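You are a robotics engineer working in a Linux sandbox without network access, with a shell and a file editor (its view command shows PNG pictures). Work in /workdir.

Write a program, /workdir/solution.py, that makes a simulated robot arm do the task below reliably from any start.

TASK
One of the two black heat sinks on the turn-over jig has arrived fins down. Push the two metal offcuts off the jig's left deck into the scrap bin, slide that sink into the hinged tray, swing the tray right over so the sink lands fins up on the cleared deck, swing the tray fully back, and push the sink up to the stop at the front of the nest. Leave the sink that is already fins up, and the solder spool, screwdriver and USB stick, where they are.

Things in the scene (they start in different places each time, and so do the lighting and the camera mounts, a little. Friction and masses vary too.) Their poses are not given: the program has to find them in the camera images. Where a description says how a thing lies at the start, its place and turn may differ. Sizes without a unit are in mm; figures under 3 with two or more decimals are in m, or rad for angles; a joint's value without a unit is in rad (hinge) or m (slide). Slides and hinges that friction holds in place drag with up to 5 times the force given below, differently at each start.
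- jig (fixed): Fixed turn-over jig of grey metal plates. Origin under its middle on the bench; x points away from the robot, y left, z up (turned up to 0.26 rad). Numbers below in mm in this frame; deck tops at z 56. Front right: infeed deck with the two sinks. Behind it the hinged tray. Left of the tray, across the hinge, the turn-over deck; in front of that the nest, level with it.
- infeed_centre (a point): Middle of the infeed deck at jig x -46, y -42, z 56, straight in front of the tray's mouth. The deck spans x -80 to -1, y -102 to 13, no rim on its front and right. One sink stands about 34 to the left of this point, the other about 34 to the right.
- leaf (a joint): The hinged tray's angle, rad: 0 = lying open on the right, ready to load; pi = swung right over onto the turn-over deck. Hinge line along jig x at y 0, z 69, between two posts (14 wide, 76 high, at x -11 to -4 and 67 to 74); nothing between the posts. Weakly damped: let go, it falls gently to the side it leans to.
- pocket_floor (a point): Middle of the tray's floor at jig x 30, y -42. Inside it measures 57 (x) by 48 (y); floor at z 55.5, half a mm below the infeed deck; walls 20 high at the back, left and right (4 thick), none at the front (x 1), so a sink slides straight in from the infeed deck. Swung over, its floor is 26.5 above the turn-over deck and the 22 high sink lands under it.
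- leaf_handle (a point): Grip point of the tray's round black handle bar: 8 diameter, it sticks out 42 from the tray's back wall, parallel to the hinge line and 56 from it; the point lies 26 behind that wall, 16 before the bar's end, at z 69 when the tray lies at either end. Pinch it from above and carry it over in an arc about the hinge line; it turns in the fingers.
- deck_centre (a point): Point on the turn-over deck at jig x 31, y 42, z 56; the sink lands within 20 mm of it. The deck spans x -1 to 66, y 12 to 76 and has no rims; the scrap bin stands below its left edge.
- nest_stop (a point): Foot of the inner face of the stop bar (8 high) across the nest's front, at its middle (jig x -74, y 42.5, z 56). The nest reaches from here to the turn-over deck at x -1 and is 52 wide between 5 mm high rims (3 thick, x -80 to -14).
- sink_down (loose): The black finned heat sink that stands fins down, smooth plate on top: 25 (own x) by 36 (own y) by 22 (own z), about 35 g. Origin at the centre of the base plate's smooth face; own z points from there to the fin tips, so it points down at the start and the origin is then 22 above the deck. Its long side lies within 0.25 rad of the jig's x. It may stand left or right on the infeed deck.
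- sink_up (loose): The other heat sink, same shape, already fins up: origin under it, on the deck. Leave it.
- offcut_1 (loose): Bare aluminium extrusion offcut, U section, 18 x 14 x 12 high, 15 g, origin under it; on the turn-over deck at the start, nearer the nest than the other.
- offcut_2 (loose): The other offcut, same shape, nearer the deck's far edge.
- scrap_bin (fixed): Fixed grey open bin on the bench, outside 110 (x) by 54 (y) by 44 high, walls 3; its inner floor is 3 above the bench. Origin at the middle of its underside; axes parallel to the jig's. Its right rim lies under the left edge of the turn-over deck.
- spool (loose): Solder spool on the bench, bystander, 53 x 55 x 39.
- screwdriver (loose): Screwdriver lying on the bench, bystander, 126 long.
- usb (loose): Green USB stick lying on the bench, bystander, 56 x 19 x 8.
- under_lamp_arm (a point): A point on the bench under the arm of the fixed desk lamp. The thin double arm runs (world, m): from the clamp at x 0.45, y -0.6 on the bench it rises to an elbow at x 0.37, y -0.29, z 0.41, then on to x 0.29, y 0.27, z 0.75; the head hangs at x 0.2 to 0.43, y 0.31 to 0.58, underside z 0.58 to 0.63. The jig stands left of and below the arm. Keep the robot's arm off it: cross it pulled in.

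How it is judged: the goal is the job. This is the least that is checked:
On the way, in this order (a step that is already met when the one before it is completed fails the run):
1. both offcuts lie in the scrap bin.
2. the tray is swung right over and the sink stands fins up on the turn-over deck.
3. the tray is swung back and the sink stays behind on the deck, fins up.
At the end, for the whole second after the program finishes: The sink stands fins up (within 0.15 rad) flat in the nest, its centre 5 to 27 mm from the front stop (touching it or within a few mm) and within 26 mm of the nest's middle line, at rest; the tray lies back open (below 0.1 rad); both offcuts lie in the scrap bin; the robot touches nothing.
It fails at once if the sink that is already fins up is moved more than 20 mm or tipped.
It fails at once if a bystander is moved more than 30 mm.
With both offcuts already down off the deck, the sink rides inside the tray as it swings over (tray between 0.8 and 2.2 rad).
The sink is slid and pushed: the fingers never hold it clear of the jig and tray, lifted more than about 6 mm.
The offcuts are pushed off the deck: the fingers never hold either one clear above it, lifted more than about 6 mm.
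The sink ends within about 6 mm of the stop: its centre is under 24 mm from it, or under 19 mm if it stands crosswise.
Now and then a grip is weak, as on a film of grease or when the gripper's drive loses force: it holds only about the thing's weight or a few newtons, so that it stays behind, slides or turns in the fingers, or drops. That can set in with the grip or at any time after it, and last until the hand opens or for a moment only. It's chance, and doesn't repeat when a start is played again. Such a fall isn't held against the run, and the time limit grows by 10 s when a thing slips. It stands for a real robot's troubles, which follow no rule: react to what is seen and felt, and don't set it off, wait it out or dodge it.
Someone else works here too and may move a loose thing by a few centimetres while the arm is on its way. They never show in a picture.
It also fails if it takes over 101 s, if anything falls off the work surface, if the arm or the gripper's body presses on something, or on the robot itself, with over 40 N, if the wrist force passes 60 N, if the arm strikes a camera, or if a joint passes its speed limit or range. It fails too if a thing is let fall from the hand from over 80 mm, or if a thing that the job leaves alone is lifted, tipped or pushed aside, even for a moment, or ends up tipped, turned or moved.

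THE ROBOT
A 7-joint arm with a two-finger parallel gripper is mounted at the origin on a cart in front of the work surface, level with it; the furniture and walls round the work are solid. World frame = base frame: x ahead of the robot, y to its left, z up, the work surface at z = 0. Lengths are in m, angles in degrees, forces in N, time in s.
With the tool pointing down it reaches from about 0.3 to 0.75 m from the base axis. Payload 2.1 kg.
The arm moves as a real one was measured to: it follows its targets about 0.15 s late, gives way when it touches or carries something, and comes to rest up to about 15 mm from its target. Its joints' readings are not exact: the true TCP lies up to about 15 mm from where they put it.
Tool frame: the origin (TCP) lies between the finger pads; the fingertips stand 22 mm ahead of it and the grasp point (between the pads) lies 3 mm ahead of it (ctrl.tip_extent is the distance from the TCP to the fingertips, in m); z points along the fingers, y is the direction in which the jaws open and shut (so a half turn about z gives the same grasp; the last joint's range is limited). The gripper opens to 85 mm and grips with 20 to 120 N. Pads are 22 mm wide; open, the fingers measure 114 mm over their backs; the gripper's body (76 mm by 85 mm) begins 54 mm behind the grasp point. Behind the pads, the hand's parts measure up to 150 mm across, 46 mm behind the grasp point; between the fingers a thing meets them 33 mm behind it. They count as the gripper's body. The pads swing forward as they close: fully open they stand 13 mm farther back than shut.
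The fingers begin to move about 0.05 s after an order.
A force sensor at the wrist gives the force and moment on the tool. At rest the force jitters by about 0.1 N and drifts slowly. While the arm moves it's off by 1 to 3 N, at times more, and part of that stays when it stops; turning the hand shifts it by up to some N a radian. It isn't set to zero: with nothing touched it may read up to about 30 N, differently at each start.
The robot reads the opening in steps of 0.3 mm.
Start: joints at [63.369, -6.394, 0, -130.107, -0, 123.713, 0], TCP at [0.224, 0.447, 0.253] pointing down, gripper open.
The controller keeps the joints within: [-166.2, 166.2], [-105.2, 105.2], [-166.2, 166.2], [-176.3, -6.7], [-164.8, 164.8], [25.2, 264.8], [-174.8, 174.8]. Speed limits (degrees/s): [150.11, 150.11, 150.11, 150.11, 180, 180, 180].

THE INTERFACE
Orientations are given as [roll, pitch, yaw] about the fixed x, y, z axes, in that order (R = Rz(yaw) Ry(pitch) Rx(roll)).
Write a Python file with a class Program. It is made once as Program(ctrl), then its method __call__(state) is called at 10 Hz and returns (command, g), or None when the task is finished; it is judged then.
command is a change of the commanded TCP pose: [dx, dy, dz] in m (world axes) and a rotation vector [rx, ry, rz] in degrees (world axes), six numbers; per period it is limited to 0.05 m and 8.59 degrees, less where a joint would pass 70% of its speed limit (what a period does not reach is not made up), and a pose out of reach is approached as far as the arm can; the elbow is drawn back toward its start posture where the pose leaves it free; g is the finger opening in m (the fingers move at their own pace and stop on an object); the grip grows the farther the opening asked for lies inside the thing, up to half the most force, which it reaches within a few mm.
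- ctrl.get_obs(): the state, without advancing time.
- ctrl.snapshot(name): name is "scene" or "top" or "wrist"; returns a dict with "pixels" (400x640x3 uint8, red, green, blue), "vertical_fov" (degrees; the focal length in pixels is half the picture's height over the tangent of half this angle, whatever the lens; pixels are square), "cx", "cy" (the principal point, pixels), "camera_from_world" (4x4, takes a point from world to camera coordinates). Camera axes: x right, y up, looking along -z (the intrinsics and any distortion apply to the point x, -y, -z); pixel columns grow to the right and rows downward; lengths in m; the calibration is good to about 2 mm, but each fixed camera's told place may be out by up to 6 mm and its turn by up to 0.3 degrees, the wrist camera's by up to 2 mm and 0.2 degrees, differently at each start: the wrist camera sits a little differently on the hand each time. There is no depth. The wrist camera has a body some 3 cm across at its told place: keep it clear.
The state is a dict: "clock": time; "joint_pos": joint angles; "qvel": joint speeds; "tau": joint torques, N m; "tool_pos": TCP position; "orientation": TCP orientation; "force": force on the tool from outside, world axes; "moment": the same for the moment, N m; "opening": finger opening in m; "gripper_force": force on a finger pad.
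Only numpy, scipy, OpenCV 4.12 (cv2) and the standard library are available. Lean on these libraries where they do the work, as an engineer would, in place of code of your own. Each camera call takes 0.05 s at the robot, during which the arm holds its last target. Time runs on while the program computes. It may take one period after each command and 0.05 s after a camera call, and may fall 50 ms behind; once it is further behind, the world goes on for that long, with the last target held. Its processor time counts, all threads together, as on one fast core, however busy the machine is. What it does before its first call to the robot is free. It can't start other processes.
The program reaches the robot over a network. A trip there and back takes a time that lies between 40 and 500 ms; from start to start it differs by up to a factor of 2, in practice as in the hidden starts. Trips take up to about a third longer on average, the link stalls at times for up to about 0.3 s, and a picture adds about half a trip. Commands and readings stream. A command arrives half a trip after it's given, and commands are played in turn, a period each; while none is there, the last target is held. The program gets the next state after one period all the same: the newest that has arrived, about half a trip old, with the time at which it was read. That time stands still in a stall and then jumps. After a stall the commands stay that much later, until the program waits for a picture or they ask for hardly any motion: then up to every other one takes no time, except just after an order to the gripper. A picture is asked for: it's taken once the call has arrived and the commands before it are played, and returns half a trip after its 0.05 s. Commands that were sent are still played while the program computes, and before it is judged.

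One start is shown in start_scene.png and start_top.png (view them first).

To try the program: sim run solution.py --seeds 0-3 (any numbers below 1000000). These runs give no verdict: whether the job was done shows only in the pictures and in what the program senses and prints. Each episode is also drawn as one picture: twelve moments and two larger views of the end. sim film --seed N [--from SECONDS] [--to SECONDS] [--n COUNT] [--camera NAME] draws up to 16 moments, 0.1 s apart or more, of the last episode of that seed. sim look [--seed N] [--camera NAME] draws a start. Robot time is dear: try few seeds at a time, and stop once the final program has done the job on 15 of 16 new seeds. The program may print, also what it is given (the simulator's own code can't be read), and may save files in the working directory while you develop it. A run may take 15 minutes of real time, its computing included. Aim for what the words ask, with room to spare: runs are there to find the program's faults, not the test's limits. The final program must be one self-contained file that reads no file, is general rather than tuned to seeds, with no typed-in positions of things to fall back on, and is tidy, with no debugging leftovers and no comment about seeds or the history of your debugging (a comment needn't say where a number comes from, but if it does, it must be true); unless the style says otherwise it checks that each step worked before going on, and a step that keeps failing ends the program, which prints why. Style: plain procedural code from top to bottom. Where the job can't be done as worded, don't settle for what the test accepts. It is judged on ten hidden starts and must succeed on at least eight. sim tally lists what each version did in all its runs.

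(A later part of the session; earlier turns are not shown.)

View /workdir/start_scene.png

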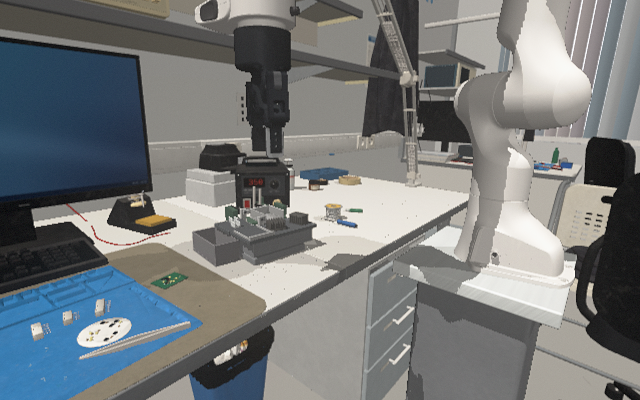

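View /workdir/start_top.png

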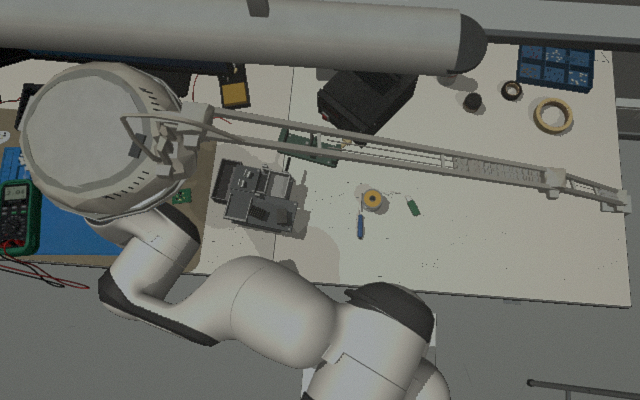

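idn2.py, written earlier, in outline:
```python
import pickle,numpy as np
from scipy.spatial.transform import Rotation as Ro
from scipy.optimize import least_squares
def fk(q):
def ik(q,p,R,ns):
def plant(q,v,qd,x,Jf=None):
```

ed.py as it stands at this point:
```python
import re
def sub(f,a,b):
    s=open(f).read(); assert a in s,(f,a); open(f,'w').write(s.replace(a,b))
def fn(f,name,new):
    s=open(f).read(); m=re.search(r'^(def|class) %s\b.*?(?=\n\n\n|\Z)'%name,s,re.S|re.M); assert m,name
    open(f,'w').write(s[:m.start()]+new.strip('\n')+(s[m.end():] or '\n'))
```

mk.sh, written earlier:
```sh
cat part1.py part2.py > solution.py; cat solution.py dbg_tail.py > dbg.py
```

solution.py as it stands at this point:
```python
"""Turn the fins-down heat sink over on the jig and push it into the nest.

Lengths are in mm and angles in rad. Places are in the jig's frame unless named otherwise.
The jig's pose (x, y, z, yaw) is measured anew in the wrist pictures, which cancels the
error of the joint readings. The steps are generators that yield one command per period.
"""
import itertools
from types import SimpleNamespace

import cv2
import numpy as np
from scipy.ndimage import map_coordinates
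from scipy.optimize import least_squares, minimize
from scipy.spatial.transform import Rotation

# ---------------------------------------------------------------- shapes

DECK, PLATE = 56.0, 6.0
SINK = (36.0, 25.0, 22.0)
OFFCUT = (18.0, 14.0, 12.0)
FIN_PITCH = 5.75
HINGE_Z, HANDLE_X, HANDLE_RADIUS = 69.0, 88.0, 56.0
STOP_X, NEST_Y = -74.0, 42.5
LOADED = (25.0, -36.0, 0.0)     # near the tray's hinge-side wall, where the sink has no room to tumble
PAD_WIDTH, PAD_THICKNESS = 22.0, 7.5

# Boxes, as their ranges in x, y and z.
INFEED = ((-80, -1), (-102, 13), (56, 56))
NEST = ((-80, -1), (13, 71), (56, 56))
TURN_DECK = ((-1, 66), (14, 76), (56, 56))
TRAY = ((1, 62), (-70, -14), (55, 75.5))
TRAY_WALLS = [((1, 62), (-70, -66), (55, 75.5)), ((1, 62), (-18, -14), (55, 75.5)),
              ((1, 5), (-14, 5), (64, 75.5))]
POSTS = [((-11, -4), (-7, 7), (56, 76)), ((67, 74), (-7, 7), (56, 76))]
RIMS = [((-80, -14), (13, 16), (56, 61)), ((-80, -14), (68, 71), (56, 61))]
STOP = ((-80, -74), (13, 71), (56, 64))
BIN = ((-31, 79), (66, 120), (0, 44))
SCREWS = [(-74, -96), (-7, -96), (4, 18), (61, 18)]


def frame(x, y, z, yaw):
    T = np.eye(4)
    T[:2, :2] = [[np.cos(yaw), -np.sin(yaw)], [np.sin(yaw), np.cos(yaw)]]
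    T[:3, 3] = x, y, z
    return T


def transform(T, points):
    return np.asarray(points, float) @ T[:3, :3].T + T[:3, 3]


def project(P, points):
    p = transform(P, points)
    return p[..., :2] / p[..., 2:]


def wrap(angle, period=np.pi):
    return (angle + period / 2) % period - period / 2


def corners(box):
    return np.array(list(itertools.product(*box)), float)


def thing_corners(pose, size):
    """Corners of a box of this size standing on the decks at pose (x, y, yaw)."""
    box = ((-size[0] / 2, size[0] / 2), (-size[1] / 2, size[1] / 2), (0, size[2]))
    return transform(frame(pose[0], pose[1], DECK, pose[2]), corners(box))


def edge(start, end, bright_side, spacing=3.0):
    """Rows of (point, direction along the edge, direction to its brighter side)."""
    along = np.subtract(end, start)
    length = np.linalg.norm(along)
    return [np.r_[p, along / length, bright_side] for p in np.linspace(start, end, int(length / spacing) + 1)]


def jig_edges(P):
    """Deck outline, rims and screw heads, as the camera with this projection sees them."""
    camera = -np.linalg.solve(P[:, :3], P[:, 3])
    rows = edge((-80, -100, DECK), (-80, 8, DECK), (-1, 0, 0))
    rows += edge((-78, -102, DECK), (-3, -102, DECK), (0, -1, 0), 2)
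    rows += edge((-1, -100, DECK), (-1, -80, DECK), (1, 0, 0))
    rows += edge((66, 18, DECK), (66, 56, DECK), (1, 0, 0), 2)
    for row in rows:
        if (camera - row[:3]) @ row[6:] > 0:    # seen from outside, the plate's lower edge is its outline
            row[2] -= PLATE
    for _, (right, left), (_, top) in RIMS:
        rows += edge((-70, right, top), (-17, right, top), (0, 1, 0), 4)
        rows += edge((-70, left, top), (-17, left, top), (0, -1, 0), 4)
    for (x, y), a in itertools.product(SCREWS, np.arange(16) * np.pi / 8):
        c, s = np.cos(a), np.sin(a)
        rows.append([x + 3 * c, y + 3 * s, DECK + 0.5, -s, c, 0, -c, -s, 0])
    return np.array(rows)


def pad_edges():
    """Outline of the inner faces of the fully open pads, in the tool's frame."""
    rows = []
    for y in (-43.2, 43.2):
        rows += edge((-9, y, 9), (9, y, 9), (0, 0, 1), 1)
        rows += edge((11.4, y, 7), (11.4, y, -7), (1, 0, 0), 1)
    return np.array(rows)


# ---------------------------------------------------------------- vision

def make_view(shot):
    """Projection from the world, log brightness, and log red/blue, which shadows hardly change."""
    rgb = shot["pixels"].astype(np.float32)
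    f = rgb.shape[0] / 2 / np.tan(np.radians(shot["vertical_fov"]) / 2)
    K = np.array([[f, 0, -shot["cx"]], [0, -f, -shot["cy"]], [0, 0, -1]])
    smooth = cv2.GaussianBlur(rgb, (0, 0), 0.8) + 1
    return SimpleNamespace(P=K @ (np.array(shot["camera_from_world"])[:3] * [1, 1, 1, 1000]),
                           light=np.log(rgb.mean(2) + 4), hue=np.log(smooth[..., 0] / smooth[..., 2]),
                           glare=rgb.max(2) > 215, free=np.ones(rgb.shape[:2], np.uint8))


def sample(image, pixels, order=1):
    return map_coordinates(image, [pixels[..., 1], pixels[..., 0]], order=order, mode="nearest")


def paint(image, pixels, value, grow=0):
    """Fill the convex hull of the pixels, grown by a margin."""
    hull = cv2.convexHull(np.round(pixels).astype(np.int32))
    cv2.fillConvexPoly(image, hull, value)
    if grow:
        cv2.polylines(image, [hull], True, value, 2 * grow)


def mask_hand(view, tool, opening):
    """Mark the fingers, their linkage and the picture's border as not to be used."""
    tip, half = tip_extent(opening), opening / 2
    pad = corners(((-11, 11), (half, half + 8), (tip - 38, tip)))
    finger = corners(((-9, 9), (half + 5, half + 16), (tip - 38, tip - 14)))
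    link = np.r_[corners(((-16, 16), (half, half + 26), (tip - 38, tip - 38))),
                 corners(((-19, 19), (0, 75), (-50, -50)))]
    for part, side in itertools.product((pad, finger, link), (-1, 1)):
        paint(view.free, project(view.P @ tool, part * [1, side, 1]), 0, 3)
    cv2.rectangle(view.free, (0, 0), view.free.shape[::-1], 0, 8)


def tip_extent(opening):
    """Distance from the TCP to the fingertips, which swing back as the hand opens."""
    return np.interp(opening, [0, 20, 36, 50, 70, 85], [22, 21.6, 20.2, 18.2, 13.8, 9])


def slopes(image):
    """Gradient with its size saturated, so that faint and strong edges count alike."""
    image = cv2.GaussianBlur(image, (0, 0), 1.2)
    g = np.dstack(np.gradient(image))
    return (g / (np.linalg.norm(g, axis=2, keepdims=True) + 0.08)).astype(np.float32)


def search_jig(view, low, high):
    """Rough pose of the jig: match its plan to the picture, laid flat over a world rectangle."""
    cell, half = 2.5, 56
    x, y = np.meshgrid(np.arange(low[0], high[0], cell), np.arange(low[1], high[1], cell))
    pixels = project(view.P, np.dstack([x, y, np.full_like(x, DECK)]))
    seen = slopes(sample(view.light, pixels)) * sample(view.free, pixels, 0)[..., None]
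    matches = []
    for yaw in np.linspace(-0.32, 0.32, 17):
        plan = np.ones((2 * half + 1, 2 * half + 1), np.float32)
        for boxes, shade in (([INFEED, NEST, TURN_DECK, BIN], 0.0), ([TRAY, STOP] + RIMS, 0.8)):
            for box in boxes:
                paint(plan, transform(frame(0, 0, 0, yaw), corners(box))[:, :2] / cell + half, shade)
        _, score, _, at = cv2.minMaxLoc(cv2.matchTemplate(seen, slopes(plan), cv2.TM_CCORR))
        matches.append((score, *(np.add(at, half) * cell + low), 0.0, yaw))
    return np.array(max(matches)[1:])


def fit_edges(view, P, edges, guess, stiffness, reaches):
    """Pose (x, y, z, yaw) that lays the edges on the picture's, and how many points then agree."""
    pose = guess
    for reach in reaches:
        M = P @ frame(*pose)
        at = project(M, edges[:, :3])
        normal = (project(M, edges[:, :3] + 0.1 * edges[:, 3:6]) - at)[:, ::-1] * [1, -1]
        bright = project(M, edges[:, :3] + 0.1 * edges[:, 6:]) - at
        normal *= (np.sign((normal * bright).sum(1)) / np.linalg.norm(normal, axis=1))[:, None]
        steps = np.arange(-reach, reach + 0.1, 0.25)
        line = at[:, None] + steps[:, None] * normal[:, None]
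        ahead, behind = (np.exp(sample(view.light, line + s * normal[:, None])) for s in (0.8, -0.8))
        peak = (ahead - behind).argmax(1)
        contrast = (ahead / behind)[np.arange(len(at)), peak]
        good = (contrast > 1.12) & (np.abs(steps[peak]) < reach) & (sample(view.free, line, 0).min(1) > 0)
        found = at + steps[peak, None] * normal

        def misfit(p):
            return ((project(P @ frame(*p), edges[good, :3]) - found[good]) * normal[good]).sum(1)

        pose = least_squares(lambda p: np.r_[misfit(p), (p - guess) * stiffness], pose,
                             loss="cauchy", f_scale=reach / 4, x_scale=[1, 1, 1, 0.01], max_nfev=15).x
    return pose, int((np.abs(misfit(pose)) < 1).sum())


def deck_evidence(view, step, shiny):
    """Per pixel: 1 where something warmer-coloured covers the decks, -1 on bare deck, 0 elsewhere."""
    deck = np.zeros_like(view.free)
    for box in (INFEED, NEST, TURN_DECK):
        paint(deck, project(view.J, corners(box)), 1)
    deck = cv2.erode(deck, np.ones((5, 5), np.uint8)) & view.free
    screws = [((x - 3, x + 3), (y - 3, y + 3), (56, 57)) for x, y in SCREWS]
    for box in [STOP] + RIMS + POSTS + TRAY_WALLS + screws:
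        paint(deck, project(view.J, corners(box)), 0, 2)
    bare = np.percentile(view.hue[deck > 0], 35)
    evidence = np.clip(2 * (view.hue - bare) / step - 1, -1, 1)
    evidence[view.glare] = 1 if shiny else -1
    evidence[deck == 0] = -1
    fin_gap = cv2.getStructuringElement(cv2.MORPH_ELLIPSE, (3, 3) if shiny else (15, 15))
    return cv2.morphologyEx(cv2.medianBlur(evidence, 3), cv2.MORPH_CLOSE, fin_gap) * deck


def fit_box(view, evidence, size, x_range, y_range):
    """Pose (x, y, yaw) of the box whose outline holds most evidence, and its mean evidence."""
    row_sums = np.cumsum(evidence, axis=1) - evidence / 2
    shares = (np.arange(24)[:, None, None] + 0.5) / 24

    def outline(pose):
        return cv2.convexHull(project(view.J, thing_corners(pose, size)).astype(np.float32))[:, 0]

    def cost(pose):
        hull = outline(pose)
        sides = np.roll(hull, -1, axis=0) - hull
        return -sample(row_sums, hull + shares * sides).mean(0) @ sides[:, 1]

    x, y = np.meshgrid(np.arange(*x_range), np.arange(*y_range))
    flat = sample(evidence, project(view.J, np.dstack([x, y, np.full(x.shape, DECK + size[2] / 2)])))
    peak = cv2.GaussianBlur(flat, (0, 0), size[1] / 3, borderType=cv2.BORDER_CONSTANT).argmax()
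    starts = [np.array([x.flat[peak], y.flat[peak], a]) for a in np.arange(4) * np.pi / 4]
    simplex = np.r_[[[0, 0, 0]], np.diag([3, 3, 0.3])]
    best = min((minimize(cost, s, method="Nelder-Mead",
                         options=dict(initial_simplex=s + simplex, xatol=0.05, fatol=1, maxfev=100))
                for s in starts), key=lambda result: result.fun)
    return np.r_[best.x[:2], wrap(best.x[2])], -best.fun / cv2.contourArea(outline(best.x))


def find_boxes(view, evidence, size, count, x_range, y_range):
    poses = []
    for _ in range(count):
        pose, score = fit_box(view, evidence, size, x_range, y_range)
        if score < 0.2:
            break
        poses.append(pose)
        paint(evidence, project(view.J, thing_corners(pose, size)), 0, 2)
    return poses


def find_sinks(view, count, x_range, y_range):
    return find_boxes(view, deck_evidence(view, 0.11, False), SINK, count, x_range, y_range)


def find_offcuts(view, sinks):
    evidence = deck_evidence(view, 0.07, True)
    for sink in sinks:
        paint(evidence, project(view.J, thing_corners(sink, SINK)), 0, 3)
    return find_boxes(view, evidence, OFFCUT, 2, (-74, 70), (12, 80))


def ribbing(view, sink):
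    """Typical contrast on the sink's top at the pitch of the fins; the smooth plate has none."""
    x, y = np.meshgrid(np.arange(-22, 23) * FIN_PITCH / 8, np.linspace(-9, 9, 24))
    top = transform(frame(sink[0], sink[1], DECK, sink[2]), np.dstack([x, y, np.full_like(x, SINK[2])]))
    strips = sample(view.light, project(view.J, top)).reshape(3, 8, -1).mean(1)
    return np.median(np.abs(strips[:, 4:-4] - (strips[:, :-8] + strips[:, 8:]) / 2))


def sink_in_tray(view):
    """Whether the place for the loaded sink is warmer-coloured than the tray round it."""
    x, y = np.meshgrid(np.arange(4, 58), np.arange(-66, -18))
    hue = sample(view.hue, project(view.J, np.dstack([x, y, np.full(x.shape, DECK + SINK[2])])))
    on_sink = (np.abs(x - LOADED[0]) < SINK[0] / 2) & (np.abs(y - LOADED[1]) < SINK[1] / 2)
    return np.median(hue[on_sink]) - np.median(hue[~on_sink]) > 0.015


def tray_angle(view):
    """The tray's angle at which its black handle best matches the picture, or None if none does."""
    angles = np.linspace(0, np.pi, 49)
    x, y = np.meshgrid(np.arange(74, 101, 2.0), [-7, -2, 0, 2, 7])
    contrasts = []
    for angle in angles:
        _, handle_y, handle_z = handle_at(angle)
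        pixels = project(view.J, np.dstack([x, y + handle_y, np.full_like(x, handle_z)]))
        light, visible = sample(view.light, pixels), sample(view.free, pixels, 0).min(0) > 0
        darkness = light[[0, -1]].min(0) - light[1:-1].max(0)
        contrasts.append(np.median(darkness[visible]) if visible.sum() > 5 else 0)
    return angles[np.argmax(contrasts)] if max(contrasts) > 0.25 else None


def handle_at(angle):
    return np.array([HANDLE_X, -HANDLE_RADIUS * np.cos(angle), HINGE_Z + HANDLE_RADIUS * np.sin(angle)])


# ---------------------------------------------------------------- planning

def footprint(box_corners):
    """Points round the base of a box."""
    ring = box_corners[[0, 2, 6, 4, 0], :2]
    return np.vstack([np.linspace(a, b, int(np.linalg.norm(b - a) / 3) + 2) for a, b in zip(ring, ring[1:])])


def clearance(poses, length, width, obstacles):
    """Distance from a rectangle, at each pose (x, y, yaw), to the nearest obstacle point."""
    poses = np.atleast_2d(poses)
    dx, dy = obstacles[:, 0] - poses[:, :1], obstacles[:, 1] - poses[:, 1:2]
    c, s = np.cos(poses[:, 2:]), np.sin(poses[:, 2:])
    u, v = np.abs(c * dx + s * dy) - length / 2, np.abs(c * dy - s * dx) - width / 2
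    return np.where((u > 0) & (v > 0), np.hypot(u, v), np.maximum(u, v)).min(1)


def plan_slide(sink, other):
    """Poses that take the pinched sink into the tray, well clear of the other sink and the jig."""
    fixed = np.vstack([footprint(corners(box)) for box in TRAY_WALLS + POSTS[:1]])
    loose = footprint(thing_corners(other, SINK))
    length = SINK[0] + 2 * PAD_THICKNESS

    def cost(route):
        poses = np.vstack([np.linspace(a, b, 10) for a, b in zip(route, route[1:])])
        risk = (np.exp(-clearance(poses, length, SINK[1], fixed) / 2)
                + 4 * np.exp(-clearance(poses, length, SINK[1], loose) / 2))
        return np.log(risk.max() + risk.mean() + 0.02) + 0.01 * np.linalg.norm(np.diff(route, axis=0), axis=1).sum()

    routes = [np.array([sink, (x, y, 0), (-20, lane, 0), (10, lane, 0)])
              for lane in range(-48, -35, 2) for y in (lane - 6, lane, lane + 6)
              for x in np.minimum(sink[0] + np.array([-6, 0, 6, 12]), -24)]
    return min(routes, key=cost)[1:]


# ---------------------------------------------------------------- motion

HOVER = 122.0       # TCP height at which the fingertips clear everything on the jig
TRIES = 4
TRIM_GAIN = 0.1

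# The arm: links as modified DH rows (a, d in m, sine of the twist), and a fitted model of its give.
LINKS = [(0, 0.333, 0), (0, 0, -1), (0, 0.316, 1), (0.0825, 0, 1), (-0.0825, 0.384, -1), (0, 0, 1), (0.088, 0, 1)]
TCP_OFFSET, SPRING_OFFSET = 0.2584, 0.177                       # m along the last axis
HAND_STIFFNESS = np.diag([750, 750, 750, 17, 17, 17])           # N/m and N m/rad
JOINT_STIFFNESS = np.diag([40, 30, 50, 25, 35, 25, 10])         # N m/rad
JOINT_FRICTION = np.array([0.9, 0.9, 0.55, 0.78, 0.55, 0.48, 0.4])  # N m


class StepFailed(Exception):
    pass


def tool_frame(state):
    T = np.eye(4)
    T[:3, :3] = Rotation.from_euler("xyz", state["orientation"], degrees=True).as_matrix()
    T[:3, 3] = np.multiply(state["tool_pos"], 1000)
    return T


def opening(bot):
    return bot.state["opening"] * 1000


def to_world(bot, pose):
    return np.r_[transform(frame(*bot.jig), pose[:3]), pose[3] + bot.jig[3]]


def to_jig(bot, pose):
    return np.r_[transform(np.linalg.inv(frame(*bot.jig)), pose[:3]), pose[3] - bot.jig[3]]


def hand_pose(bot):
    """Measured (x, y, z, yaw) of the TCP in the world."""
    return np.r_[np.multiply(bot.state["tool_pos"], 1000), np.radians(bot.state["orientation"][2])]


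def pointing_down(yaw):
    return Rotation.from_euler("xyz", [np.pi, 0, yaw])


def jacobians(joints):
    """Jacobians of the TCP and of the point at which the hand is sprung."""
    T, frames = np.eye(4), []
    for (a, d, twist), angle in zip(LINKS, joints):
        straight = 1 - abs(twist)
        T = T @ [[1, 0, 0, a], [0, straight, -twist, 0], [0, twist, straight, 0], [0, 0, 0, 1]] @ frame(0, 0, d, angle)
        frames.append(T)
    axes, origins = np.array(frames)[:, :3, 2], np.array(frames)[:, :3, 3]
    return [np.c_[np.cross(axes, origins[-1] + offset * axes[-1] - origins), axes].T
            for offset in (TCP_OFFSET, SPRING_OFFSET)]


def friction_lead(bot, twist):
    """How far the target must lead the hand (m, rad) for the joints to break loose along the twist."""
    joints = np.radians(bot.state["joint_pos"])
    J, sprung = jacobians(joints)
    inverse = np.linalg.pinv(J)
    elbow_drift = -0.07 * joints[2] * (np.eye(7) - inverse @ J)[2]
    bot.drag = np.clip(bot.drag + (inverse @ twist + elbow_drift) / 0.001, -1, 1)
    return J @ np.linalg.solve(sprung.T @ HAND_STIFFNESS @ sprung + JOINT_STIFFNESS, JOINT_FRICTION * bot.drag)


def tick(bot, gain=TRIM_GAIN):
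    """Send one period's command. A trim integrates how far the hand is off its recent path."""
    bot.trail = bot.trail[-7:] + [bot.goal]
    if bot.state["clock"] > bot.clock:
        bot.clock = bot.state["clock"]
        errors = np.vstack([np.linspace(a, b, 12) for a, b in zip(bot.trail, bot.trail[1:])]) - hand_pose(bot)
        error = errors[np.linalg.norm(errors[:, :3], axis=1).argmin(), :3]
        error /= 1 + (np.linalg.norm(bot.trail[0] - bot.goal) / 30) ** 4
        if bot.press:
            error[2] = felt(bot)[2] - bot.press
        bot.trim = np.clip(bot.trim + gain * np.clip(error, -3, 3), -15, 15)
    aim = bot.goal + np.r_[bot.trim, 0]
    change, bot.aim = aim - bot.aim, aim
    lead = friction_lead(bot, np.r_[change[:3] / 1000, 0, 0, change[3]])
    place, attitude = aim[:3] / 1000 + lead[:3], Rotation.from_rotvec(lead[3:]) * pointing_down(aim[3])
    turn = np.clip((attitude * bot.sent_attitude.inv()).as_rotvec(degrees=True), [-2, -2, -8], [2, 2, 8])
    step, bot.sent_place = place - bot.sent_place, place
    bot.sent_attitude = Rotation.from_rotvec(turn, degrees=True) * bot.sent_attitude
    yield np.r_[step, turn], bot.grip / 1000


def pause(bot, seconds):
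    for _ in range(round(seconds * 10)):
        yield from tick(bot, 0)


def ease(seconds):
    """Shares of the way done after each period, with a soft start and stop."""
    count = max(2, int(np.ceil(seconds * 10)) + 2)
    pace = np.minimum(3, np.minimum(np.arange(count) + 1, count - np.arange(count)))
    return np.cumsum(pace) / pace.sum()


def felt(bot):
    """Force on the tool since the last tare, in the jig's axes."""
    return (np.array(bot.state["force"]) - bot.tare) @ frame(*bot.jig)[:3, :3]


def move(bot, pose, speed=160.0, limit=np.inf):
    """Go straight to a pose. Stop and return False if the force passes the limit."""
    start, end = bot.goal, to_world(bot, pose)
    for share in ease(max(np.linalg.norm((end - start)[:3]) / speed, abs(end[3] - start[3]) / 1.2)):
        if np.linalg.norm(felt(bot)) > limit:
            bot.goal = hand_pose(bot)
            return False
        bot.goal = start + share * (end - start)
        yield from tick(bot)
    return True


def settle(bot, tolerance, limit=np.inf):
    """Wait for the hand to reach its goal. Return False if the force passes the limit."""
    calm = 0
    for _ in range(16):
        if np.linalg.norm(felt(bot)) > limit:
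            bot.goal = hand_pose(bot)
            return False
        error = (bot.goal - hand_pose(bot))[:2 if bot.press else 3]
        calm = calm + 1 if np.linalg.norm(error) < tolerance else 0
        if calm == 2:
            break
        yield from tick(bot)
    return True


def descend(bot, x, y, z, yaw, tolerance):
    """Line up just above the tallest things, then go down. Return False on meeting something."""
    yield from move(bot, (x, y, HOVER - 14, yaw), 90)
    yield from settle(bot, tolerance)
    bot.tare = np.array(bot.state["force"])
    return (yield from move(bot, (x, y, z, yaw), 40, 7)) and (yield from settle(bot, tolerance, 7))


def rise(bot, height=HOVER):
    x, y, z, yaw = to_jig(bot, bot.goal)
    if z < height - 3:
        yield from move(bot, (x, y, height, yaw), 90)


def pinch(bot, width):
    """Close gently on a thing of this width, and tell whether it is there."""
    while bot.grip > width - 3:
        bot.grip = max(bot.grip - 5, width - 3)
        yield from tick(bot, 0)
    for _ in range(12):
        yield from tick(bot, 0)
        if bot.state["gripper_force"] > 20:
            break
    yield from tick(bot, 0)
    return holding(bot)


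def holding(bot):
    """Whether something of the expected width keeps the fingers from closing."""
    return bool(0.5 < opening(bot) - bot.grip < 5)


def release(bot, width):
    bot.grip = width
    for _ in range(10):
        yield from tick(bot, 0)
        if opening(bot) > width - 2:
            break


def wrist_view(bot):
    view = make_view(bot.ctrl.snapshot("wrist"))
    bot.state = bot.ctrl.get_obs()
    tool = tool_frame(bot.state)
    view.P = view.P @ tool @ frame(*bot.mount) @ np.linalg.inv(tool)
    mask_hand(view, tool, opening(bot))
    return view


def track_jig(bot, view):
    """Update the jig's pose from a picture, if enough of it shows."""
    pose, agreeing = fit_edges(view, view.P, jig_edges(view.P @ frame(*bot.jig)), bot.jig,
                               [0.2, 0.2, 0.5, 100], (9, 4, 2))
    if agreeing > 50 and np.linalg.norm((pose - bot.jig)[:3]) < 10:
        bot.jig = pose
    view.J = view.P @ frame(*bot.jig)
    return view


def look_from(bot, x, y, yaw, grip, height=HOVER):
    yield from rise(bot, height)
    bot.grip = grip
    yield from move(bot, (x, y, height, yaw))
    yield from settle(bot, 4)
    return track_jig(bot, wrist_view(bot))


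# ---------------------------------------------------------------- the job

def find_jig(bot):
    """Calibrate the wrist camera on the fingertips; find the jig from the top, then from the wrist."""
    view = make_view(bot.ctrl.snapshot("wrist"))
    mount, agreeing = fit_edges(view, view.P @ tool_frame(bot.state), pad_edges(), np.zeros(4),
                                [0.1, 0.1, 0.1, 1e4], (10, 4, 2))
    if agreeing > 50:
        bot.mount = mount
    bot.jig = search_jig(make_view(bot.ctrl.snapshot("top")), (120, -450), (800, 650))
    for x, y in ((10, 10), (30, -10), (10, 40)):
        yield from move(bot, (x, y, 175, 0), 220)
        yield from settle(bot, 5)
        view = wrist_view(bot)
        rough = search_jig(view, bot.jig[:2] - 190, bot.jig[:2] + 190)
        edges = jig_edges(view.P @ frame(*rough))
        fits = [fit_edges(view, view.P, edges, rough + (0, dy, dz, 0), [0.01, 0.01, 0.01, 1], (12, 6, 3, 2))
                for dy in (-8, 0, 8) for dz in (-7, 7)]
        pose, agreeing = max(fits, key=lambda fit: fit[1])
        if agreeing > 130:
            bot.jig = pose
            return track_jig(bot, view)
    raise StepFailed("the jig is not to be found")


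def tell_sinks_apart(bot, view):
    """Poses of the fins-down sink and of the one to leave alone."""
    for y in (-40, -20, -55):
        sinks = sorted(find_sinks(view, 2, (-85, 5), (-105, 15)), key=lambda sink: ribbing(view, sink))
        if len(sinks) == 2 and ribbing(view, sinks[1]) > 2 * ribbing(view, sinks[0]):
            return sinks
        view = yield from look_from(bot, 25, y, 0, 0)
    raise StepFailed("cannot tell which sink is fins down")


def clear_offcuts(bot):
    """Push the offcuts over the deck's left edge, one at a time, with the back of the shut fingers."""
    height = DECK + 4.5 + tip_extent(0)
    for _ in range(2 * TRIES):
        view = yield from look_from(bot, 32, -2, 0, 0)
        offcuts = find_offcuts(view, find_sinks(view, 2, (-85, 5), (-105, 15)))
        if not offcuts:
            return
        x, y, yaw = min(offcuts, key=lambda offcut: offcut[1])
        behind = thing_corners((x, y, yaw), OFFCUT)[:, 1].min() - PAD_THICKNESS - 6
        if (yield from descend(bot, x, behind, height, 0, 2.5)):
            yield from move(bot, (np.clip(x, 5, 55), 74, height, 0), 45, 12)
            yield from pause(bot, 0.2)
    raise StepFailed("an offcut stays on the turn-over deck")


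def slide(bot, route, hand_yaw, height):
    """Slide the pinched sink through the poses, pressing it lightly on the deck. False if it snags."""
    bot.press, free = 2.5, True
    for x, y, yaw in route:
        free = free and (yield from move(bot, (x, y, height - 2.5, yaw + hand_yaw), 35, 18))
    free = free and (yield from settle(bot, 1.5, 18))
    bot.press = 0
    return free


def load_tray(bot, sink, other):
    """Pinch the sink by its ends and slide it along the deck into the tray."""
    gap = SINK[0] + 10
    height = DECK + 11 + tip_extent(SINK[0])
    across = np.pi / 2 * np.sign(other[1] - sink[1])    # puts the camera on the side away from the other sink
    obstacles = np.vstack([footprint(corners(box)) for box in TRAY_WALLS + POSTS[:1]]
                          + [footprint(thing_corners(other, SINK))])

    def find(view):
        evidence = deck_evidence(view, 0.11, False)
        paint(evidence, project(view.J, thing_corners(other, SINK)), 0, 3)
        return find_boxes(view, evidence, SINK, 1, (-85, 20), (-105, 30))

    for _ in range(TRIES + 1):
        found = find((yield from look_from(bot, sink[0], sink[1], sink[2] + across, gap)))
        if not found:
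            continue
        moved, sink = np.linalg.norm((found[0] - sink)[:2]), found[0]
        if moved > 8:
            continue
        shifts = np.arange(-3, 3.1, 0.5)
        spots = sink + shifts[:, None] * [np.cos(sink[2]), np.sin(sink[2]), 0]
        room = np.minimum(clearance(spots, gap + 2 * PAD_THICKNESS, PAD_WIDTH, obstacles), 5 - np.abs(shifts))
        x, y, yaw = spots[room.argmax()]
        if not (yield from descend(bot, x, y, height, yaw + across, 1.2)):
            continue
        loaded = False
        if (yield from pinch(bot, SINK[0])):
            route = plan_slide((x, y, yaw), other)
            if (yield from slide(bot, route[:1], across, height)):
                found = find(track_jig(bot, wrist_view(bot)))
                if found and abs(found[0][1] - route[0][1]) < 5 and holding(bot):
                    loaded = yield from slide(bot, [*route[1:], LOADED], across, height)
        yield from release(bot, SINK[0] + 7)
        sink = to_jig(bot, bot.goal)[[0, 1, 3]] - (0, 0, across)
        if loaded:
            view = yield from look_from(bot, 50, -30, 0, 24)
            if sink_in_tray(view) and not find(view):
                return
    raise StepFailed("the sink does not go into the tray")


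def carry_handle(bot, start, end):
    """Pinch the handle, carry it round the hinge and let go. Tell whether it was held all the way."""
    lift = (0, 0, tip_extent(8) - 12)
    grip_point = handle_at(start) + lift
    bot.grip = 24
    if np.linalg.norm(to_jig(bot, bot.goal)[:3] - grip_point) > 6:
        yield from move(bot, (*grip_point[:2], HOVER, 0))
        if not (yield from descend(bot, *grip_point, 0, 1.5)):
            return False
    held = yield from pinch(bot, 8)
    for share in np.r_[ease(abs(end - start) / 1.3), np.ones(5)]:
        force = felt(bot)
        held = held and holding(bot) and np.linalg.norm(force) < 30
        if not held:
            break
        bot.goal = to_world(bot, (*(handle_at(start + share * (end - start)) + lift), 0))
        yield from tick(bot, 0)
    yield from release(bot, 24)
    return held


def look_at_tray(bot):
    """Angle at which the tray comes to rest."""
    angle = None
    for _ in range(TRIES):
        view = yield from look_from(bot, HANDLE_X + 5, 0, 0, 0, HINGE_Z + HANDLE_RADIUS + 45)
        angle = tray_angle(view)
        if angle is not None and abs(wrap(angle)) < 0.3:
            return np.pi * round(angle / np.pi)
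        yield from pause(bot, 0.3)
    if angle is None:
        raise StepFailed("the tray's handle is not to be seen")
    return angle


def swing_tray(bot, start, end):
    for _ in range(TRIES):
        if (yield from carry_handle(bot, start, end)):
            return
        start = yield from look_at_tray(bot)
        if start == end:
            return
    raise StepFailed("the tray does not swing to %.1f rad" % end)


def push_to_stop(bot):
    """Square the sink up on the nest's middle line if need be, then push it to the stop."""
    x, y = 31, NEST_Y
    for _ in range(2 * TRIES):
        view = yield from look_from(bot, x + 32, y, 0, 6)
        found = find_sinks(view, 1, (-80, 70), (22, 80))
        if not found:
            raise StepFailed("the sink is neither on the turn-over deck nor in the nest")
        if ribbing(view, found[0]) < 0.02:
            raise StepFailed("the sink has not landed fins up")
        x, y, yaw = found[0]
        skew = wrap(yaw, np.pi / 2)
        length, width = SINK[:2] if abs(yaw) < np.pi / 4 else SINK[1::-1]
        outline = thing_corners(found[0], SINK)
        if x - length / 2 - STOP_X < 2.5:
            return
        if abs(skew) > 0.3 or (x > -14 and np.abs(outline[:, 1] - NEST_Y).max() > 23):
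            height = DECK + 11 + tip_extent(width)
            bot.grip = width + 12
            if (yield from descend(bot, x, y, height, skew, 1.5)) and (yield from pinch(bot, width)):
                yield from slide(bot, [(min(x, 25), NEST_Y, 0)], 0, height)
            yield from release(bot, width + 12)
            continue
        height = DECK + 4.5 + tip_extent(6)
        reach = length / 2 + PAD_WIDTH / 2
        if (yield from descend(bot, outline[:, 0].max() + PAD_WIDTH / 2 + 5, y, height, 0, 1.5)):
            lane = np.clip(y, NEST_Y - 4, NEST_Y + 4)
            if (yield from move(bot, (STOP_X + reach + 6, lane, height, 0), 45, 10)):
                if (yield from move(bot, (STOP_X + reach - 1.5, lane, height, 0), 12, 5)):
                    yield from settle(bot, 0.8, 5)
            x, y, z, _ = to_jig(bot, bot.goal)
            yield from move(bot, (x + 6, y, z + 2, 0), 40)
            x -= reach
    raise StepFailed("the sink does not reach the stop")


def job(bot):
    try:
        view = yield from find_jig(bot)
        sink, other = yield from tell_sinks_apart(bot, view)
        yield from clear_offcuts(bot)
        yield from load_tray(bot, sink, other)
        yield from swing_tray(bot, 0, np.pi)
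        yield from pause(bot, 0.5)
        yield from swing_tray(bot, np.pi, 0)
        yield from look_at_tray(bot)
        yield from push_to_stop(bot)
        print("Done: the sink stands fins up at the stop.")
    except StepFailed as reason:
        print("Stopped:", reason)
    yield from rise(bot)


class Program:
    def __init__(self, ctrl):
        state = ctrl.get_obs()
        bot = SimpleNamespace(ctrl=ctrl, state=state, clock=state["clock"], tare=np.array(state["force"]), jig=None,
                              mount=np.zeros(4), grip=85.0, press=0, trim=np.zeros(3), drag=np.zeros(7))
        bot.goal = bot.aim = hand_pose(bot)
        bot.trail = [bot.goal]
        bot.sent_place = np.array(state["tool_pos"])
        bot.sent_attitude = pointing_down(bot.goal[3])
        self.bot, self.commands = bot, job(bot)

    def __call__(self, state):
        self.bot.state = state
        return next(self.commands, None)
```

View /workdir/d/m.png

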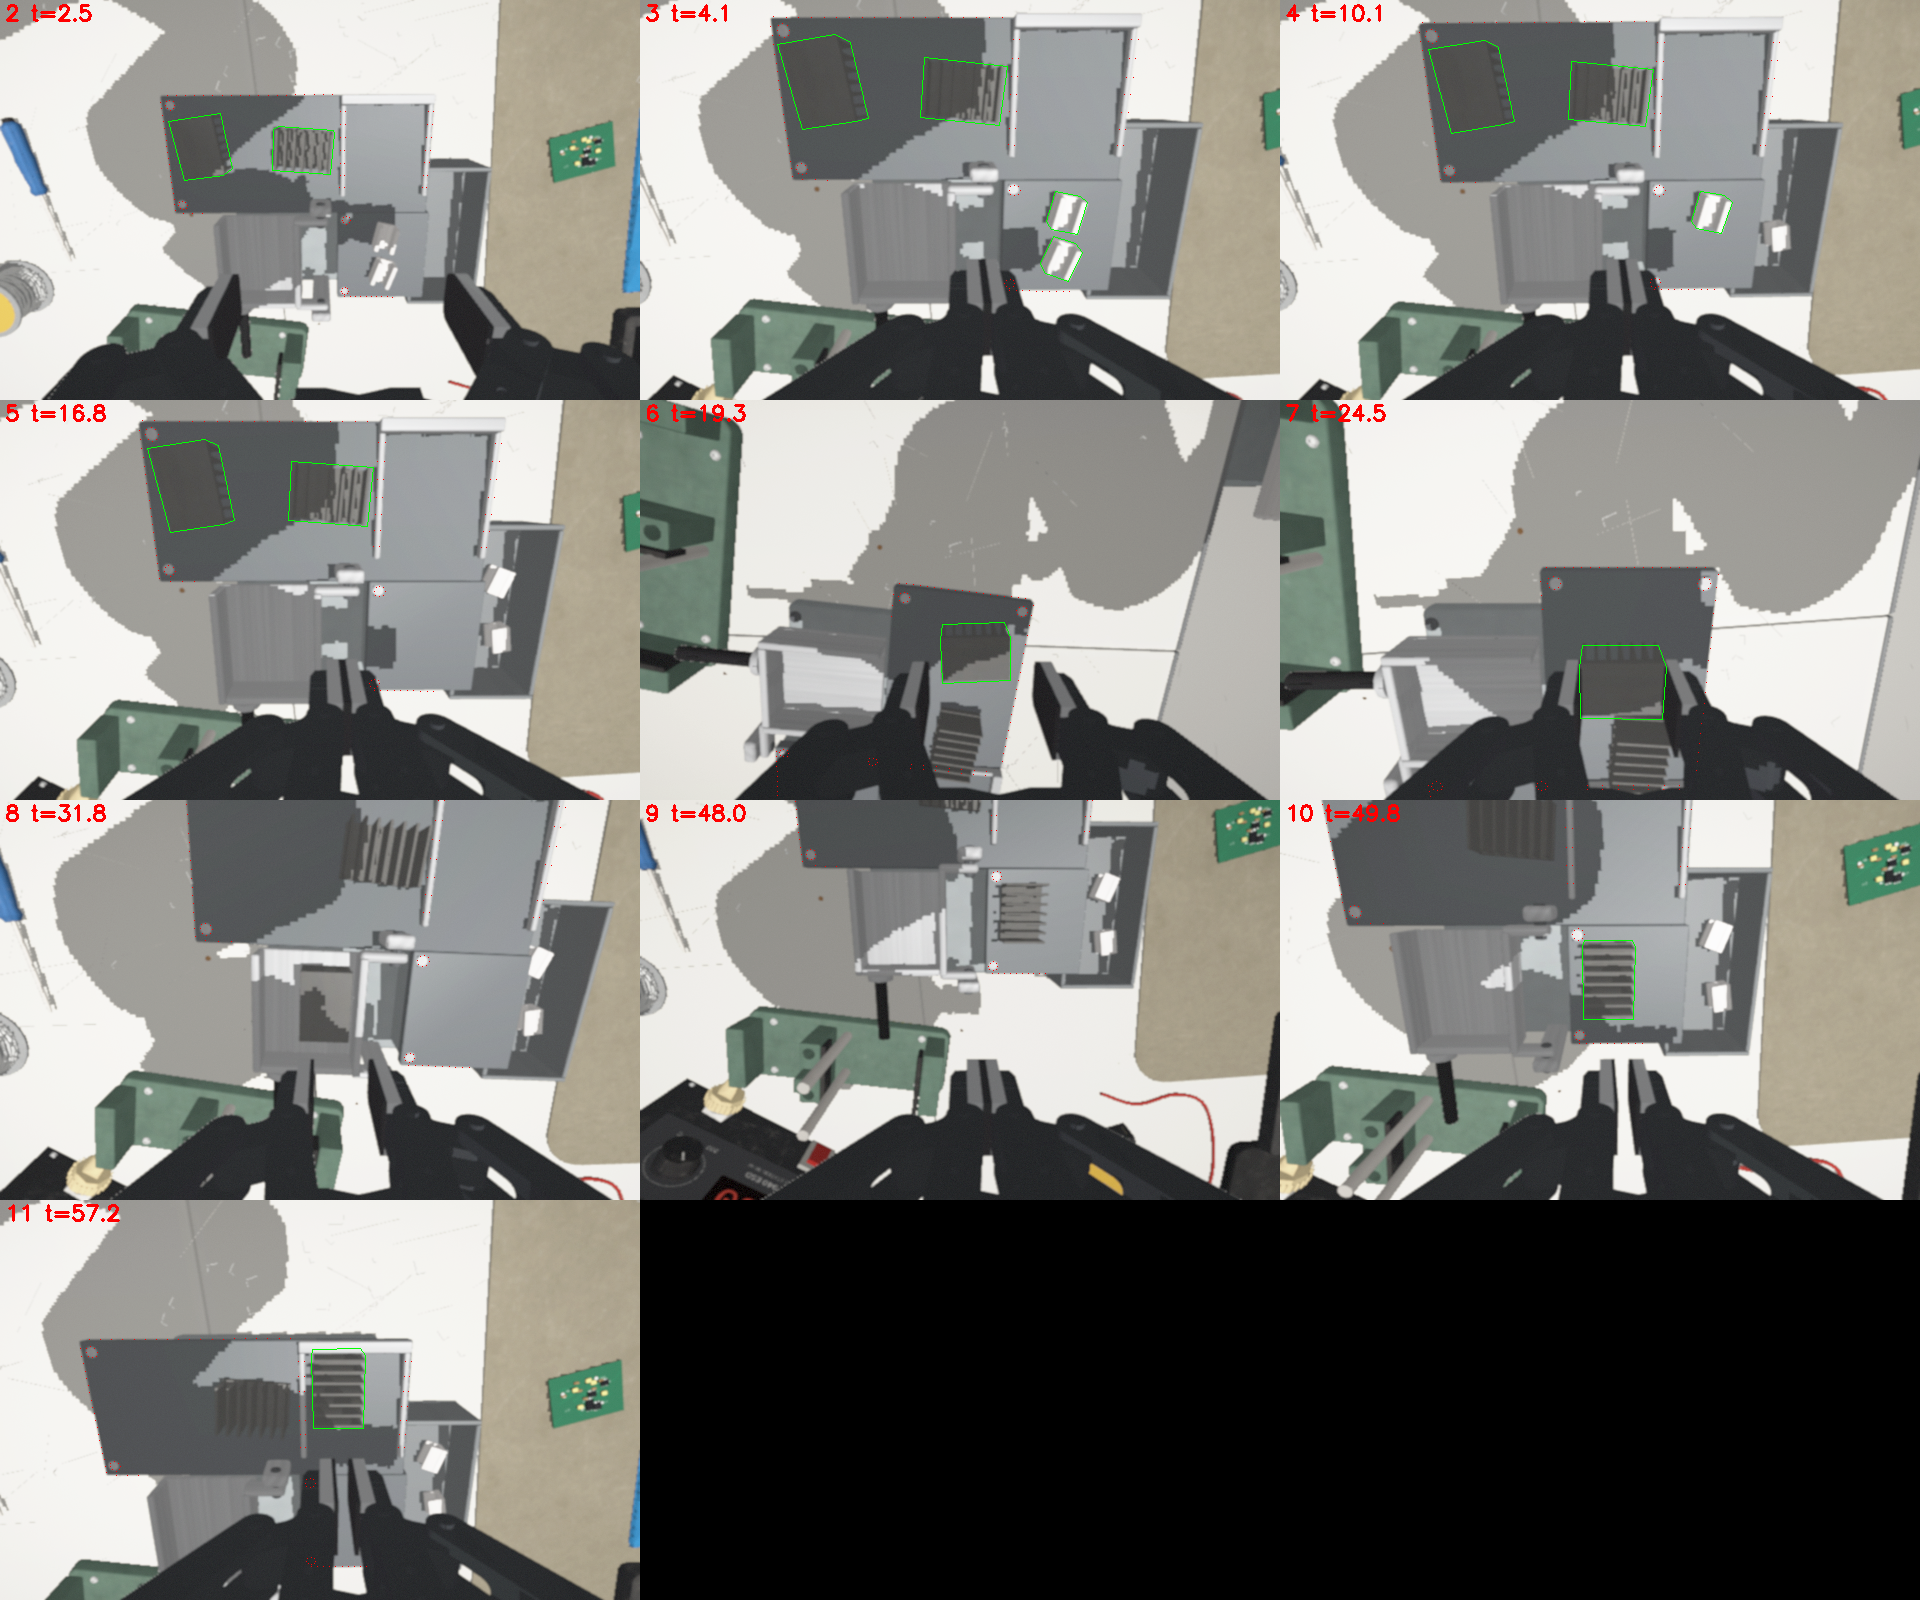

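```bash
cd /workdir; cat > idn3.py <<'E'
import sys
from idn2 import *
log,V,ev=pickle.load(open('d/r25691.pkl','rb'))
vt=[v['t'] for v in V[2:]]
L=[]
for i in range(1,len(log)):
    if any(log[i-1,0]<t<=log[i,0] for t in vt):
        r=log[i-1].copy();r[17]=99;L+=[r]*4
    L.append(log[i])
L=np.array(L);Q=np.radians(L[:,18:25])
p0,R0,_,_=fk(Q0);p1,R1,_,_=fk(Q[0])
P=np.array([fk(q)[0] for q in Q])
nominal=int(sys.argv[1])
qd=Q0;QD=[]
for r in L:
    qd=ik(qd,r[25:28]+nominal*(p0-p1),Ro.from_quat(r[28:32]).as_matrix()@(np.eye(3) if nominal else R0.T@R1),.07);QD.append(qd)
JF=[fk(q)[2:] for q in QD];JT=np.array([fk(q)[2] for q in Q])
w=1/(1+np.linalg.norm(np.gradient(P,axis=0),axis=1)*1e3+np.abs(np.gradient(Q[:,6]))*100)
t=L[:,0];w[(L[:,17]>1.5)|((t>22.7)&(t<30.2))|((t>36)&(t<45.4))|((t>55.2)&(t<56.3))]=0
def res(x):
    q=Q[0];v=np.zeros(7);S=[q]
    for qd,Jf in zip(QD,JF): S+=plant(S[-1],v,qd,x,Jf)
    S=np.array(S);t=np.arange(len(Q))*2-x[10]*20
    S=np.array([np.interp(t,np.arange(len(S)),s) for s in S.T]).T
    return np.r_[(np.einsum('nij,nj->ni',JT,S-Q)*[1e3,1e3,1e3,100,100,100]*w[:,None]).ravel(),[(x[7]-1.875)*30]*6]
r=least_squares(res,[.9,1,.7,.9,.6,.5,.48,1.875,1,-2,.3,.45,1,1],diff_step=1e-2,max_nfev=25,loss='soft_l1')
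print(nominal,r.x,r.fun.reshape(-1,6).std(0)/np.sqrt((w**2).mean()))
E
python3 idn3.py 0 & python3 idn3.py 1; wait
```

```text
0 [ 0.536  0.572  0.403  0.637  0.38   0.322  0.276  1.875  0.529 -1.18   0.355  0.002  0.684  0.465] [1.036 0.957 0.834 0.303 0.495 0.442]
1 [ 0.448  0.522  0.331  0.584  0.363  0.343  0.297  1.874  0.505 -3.047  0.358  0.124  0.782  0.435] [1.184 1.029 0.829 0.277 0.366 0.454]
/workdir/idn2.py:30: RuntimeWarning: overflow encountered in scalar divide
  r=t[j]-D[j]@v+D[j,j]*v[j];v[j]=(r-max(-x[j],min(x[j],r)))/D[j,j]
/workdir/idn2.py:30: RuntimeWarning: invalid value encountered in matmul
  r=t[j]-D[j]@v+D[j,j]*v[j];v[j]=(r-max(-x[j],min(x[j],r)))/D[j,j]
/workdir/idn2.py:27: RuntimeWarning: overflow encountered in matmul
  t=K@(qd-q)+Jf[2]*x[9]
/workdir/idn2.py:30: RuntimeWarning: invalid value encountered in matmul
  r=t[j]-D[j]@v+D[j,j]*v[j];v[j]=(r-max(-x[j],min(x[j],r)))/D[j,j]
```

```bash
cd /workdir; python3 - <<'E'
from ed import *
A,B='part1.py','part2.py'
sub(B,"0.2584, 0.177","0.2584, 0.107")
sub(B,"np.diag([750, 750, 750, 17, 17, 17])   ","np.diag([1600, 1600, 1600, 22, 22, 22])")
sub(B,"[0.9, 0.9, 0.55, 0.78, 0.55, 0.48, 0.4]","[1.0, 1.1, 0.75, 1.23, 0.75, 0.65, 0.55]")
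sub(B,"trim=np.zeros(3)","trim=np.array([0, 0, 1.5])")
sub(B,"reach = length / 2 + PAD_WIDTH / 2","home = STOP_X + length + PAD_WIDTH / 2")
sub(B,"STOP_X + reach + 6","home + 7");sub(B,"STOP_X + reach - 1.5","home - 2");sub(B,"x -= reach","x -= (length + PAD_WIDTH) / 2")
sub(B,"settle(bot, 0.8, 5)","settle(bot, 0.8, 4)");sub(B,"12, 5))","12, 4))")
sub(B,"STOP_X < 2.5","STOP_X < 1.5")
E
sh mk.sh; sim run dbg.py --seeds 1-4
```

```text
seed 1: ran (59.87 s, 0.53 s of it while the program computed)
  peaks (forces smoothed over 0.04 s; joint_speed as a share of its limit): {'wrist_N': 12.22, 'joint_speed': 0.4}
  printed:
    2.2 tell_sinks_apart ( ) -> ([-47.37 -10.74   0.02] [-49.09 -74.67  -1.55])
    15.3 clear_offcuts () -> None
    30.6 load_tray ( [-47.37 -10.74   0.02] [-49.09 -74.67  -1.55]) -> None
    37.4 carry_handle ( 0 3.142) -> True
    42.3 carry_handle ( 3.142 0) -> True
    48.2 look_at_tray () -> 0.458
    58.5 push_to_stop () -> None
    Done: the sink stands fins up at the stop.
    ID 6920 jig [442.36 355.26   5.17   0.05] 58.5 fit_box  -> ([-58.43  37.83   0.03] 0.693)
seed 2: ran (58.37 s, 0.51 s of it while the program computed)
  peaks (forces smoothed over 0.04 s; joint_speed as a share of its limit): {'wrist_N': 12.73, 'joint_speed': 0.37}
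  printed:
    2.6 tell_sinks_apart ( ) -> ([-47.55 -76.03  -0.18] [-49.8   -6.75  -1.48])
    16.8 clear_offcuts () -> None
    31.7 load_tray ( [-47.55 -76.03  -0.18] [-49.8   -6.75  -1.48]) -> None
    39.3 carry_handle ( 0 3.142) -> True
    44.0 carry_handle ( 3.142 0) -> True
    46.9 look_at_tray () -> 0.000
    57.0 push_to_stop () -> None
    Done: the sink stands fins up at the stop.
    ID 1929 jig [413.59 298.79   4.1   -0.22] 57.0 fit_box  -> ([-57.69  34.38  -0.01] 0.817)
seed 3: ran (56.26 s, 0.53 s of it while the program computed)
  peaks (forces smoothed over 0.04 s; joint_speed as a share of its limit): {'wrist_N': 12.53, 'joint_speed': 0.37}
  printed:
    2.3 tell_sinks_apart ( ) -> ([-47.42 -76.14   0.03] [-46.09 -10.29  -1.35])
    15.4 clear_offcuts () -> None
    28.2 load_tray ( [-47.42 -76.14   0.03] [-46.09 -10.29  -1.35]) -> None
    35.0 carry_handle ( 0 3.142) -> True
    39.8 carry_handle ( 3.142 0) -> True
    44.5 look_at_tray () -> 0.000
    54.9 push_to_stop () -> None
    Done: the sink stands fins up at the stop.
    ID 23047 jig [407.44 275.83   4.53  -0.07] 54.9 fit_box  -> ([-57.5   33.85   0.02] 0.813)
seed 4: ran (65.86 s, 0.52 s of it while the program computed)
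  peaks (forces smoothed over 0.04 s; joint_speed as a share of its limit): {'wrist_N': 12.72, 'joint_speed': 0.4}
  printed:
    2.8 tell_sinks_apart ( ) -> ([-44.31  -7.76   0.03] [-47.98 -75.11   1.54])
    16.6 clear_offcuts () -> None
    33.6 load_tray ( [-44.31  -7.76   0.03] [-47.98 -75.11   1.54]) -> None
    42.0 carry_handle ( 0 3.142) -> True
    47.2 carry_handle ( 3.142 0) -> True
    53.6 look_at_tray () -> 0.458
    64.5 push_to_stop () -> None
    Done: the sink stands fins up at the stop.
    ID 57954 jig [424.09 273.54   4.38  -0.22] 64.5 fit_box  -> ([-57.13  37.88   0.02] 0.778)
seed 1 drawn, picture: /workdir/pics/film_10_1.png
seed 2 drawn, picture: /workdir/pics/film_10_2.png
seed 3 drawn, picture: /workdir/pics/film_10_3.png
seed 4 drawn, picture: /workdir/pics/film_10_4.png
4 run
```

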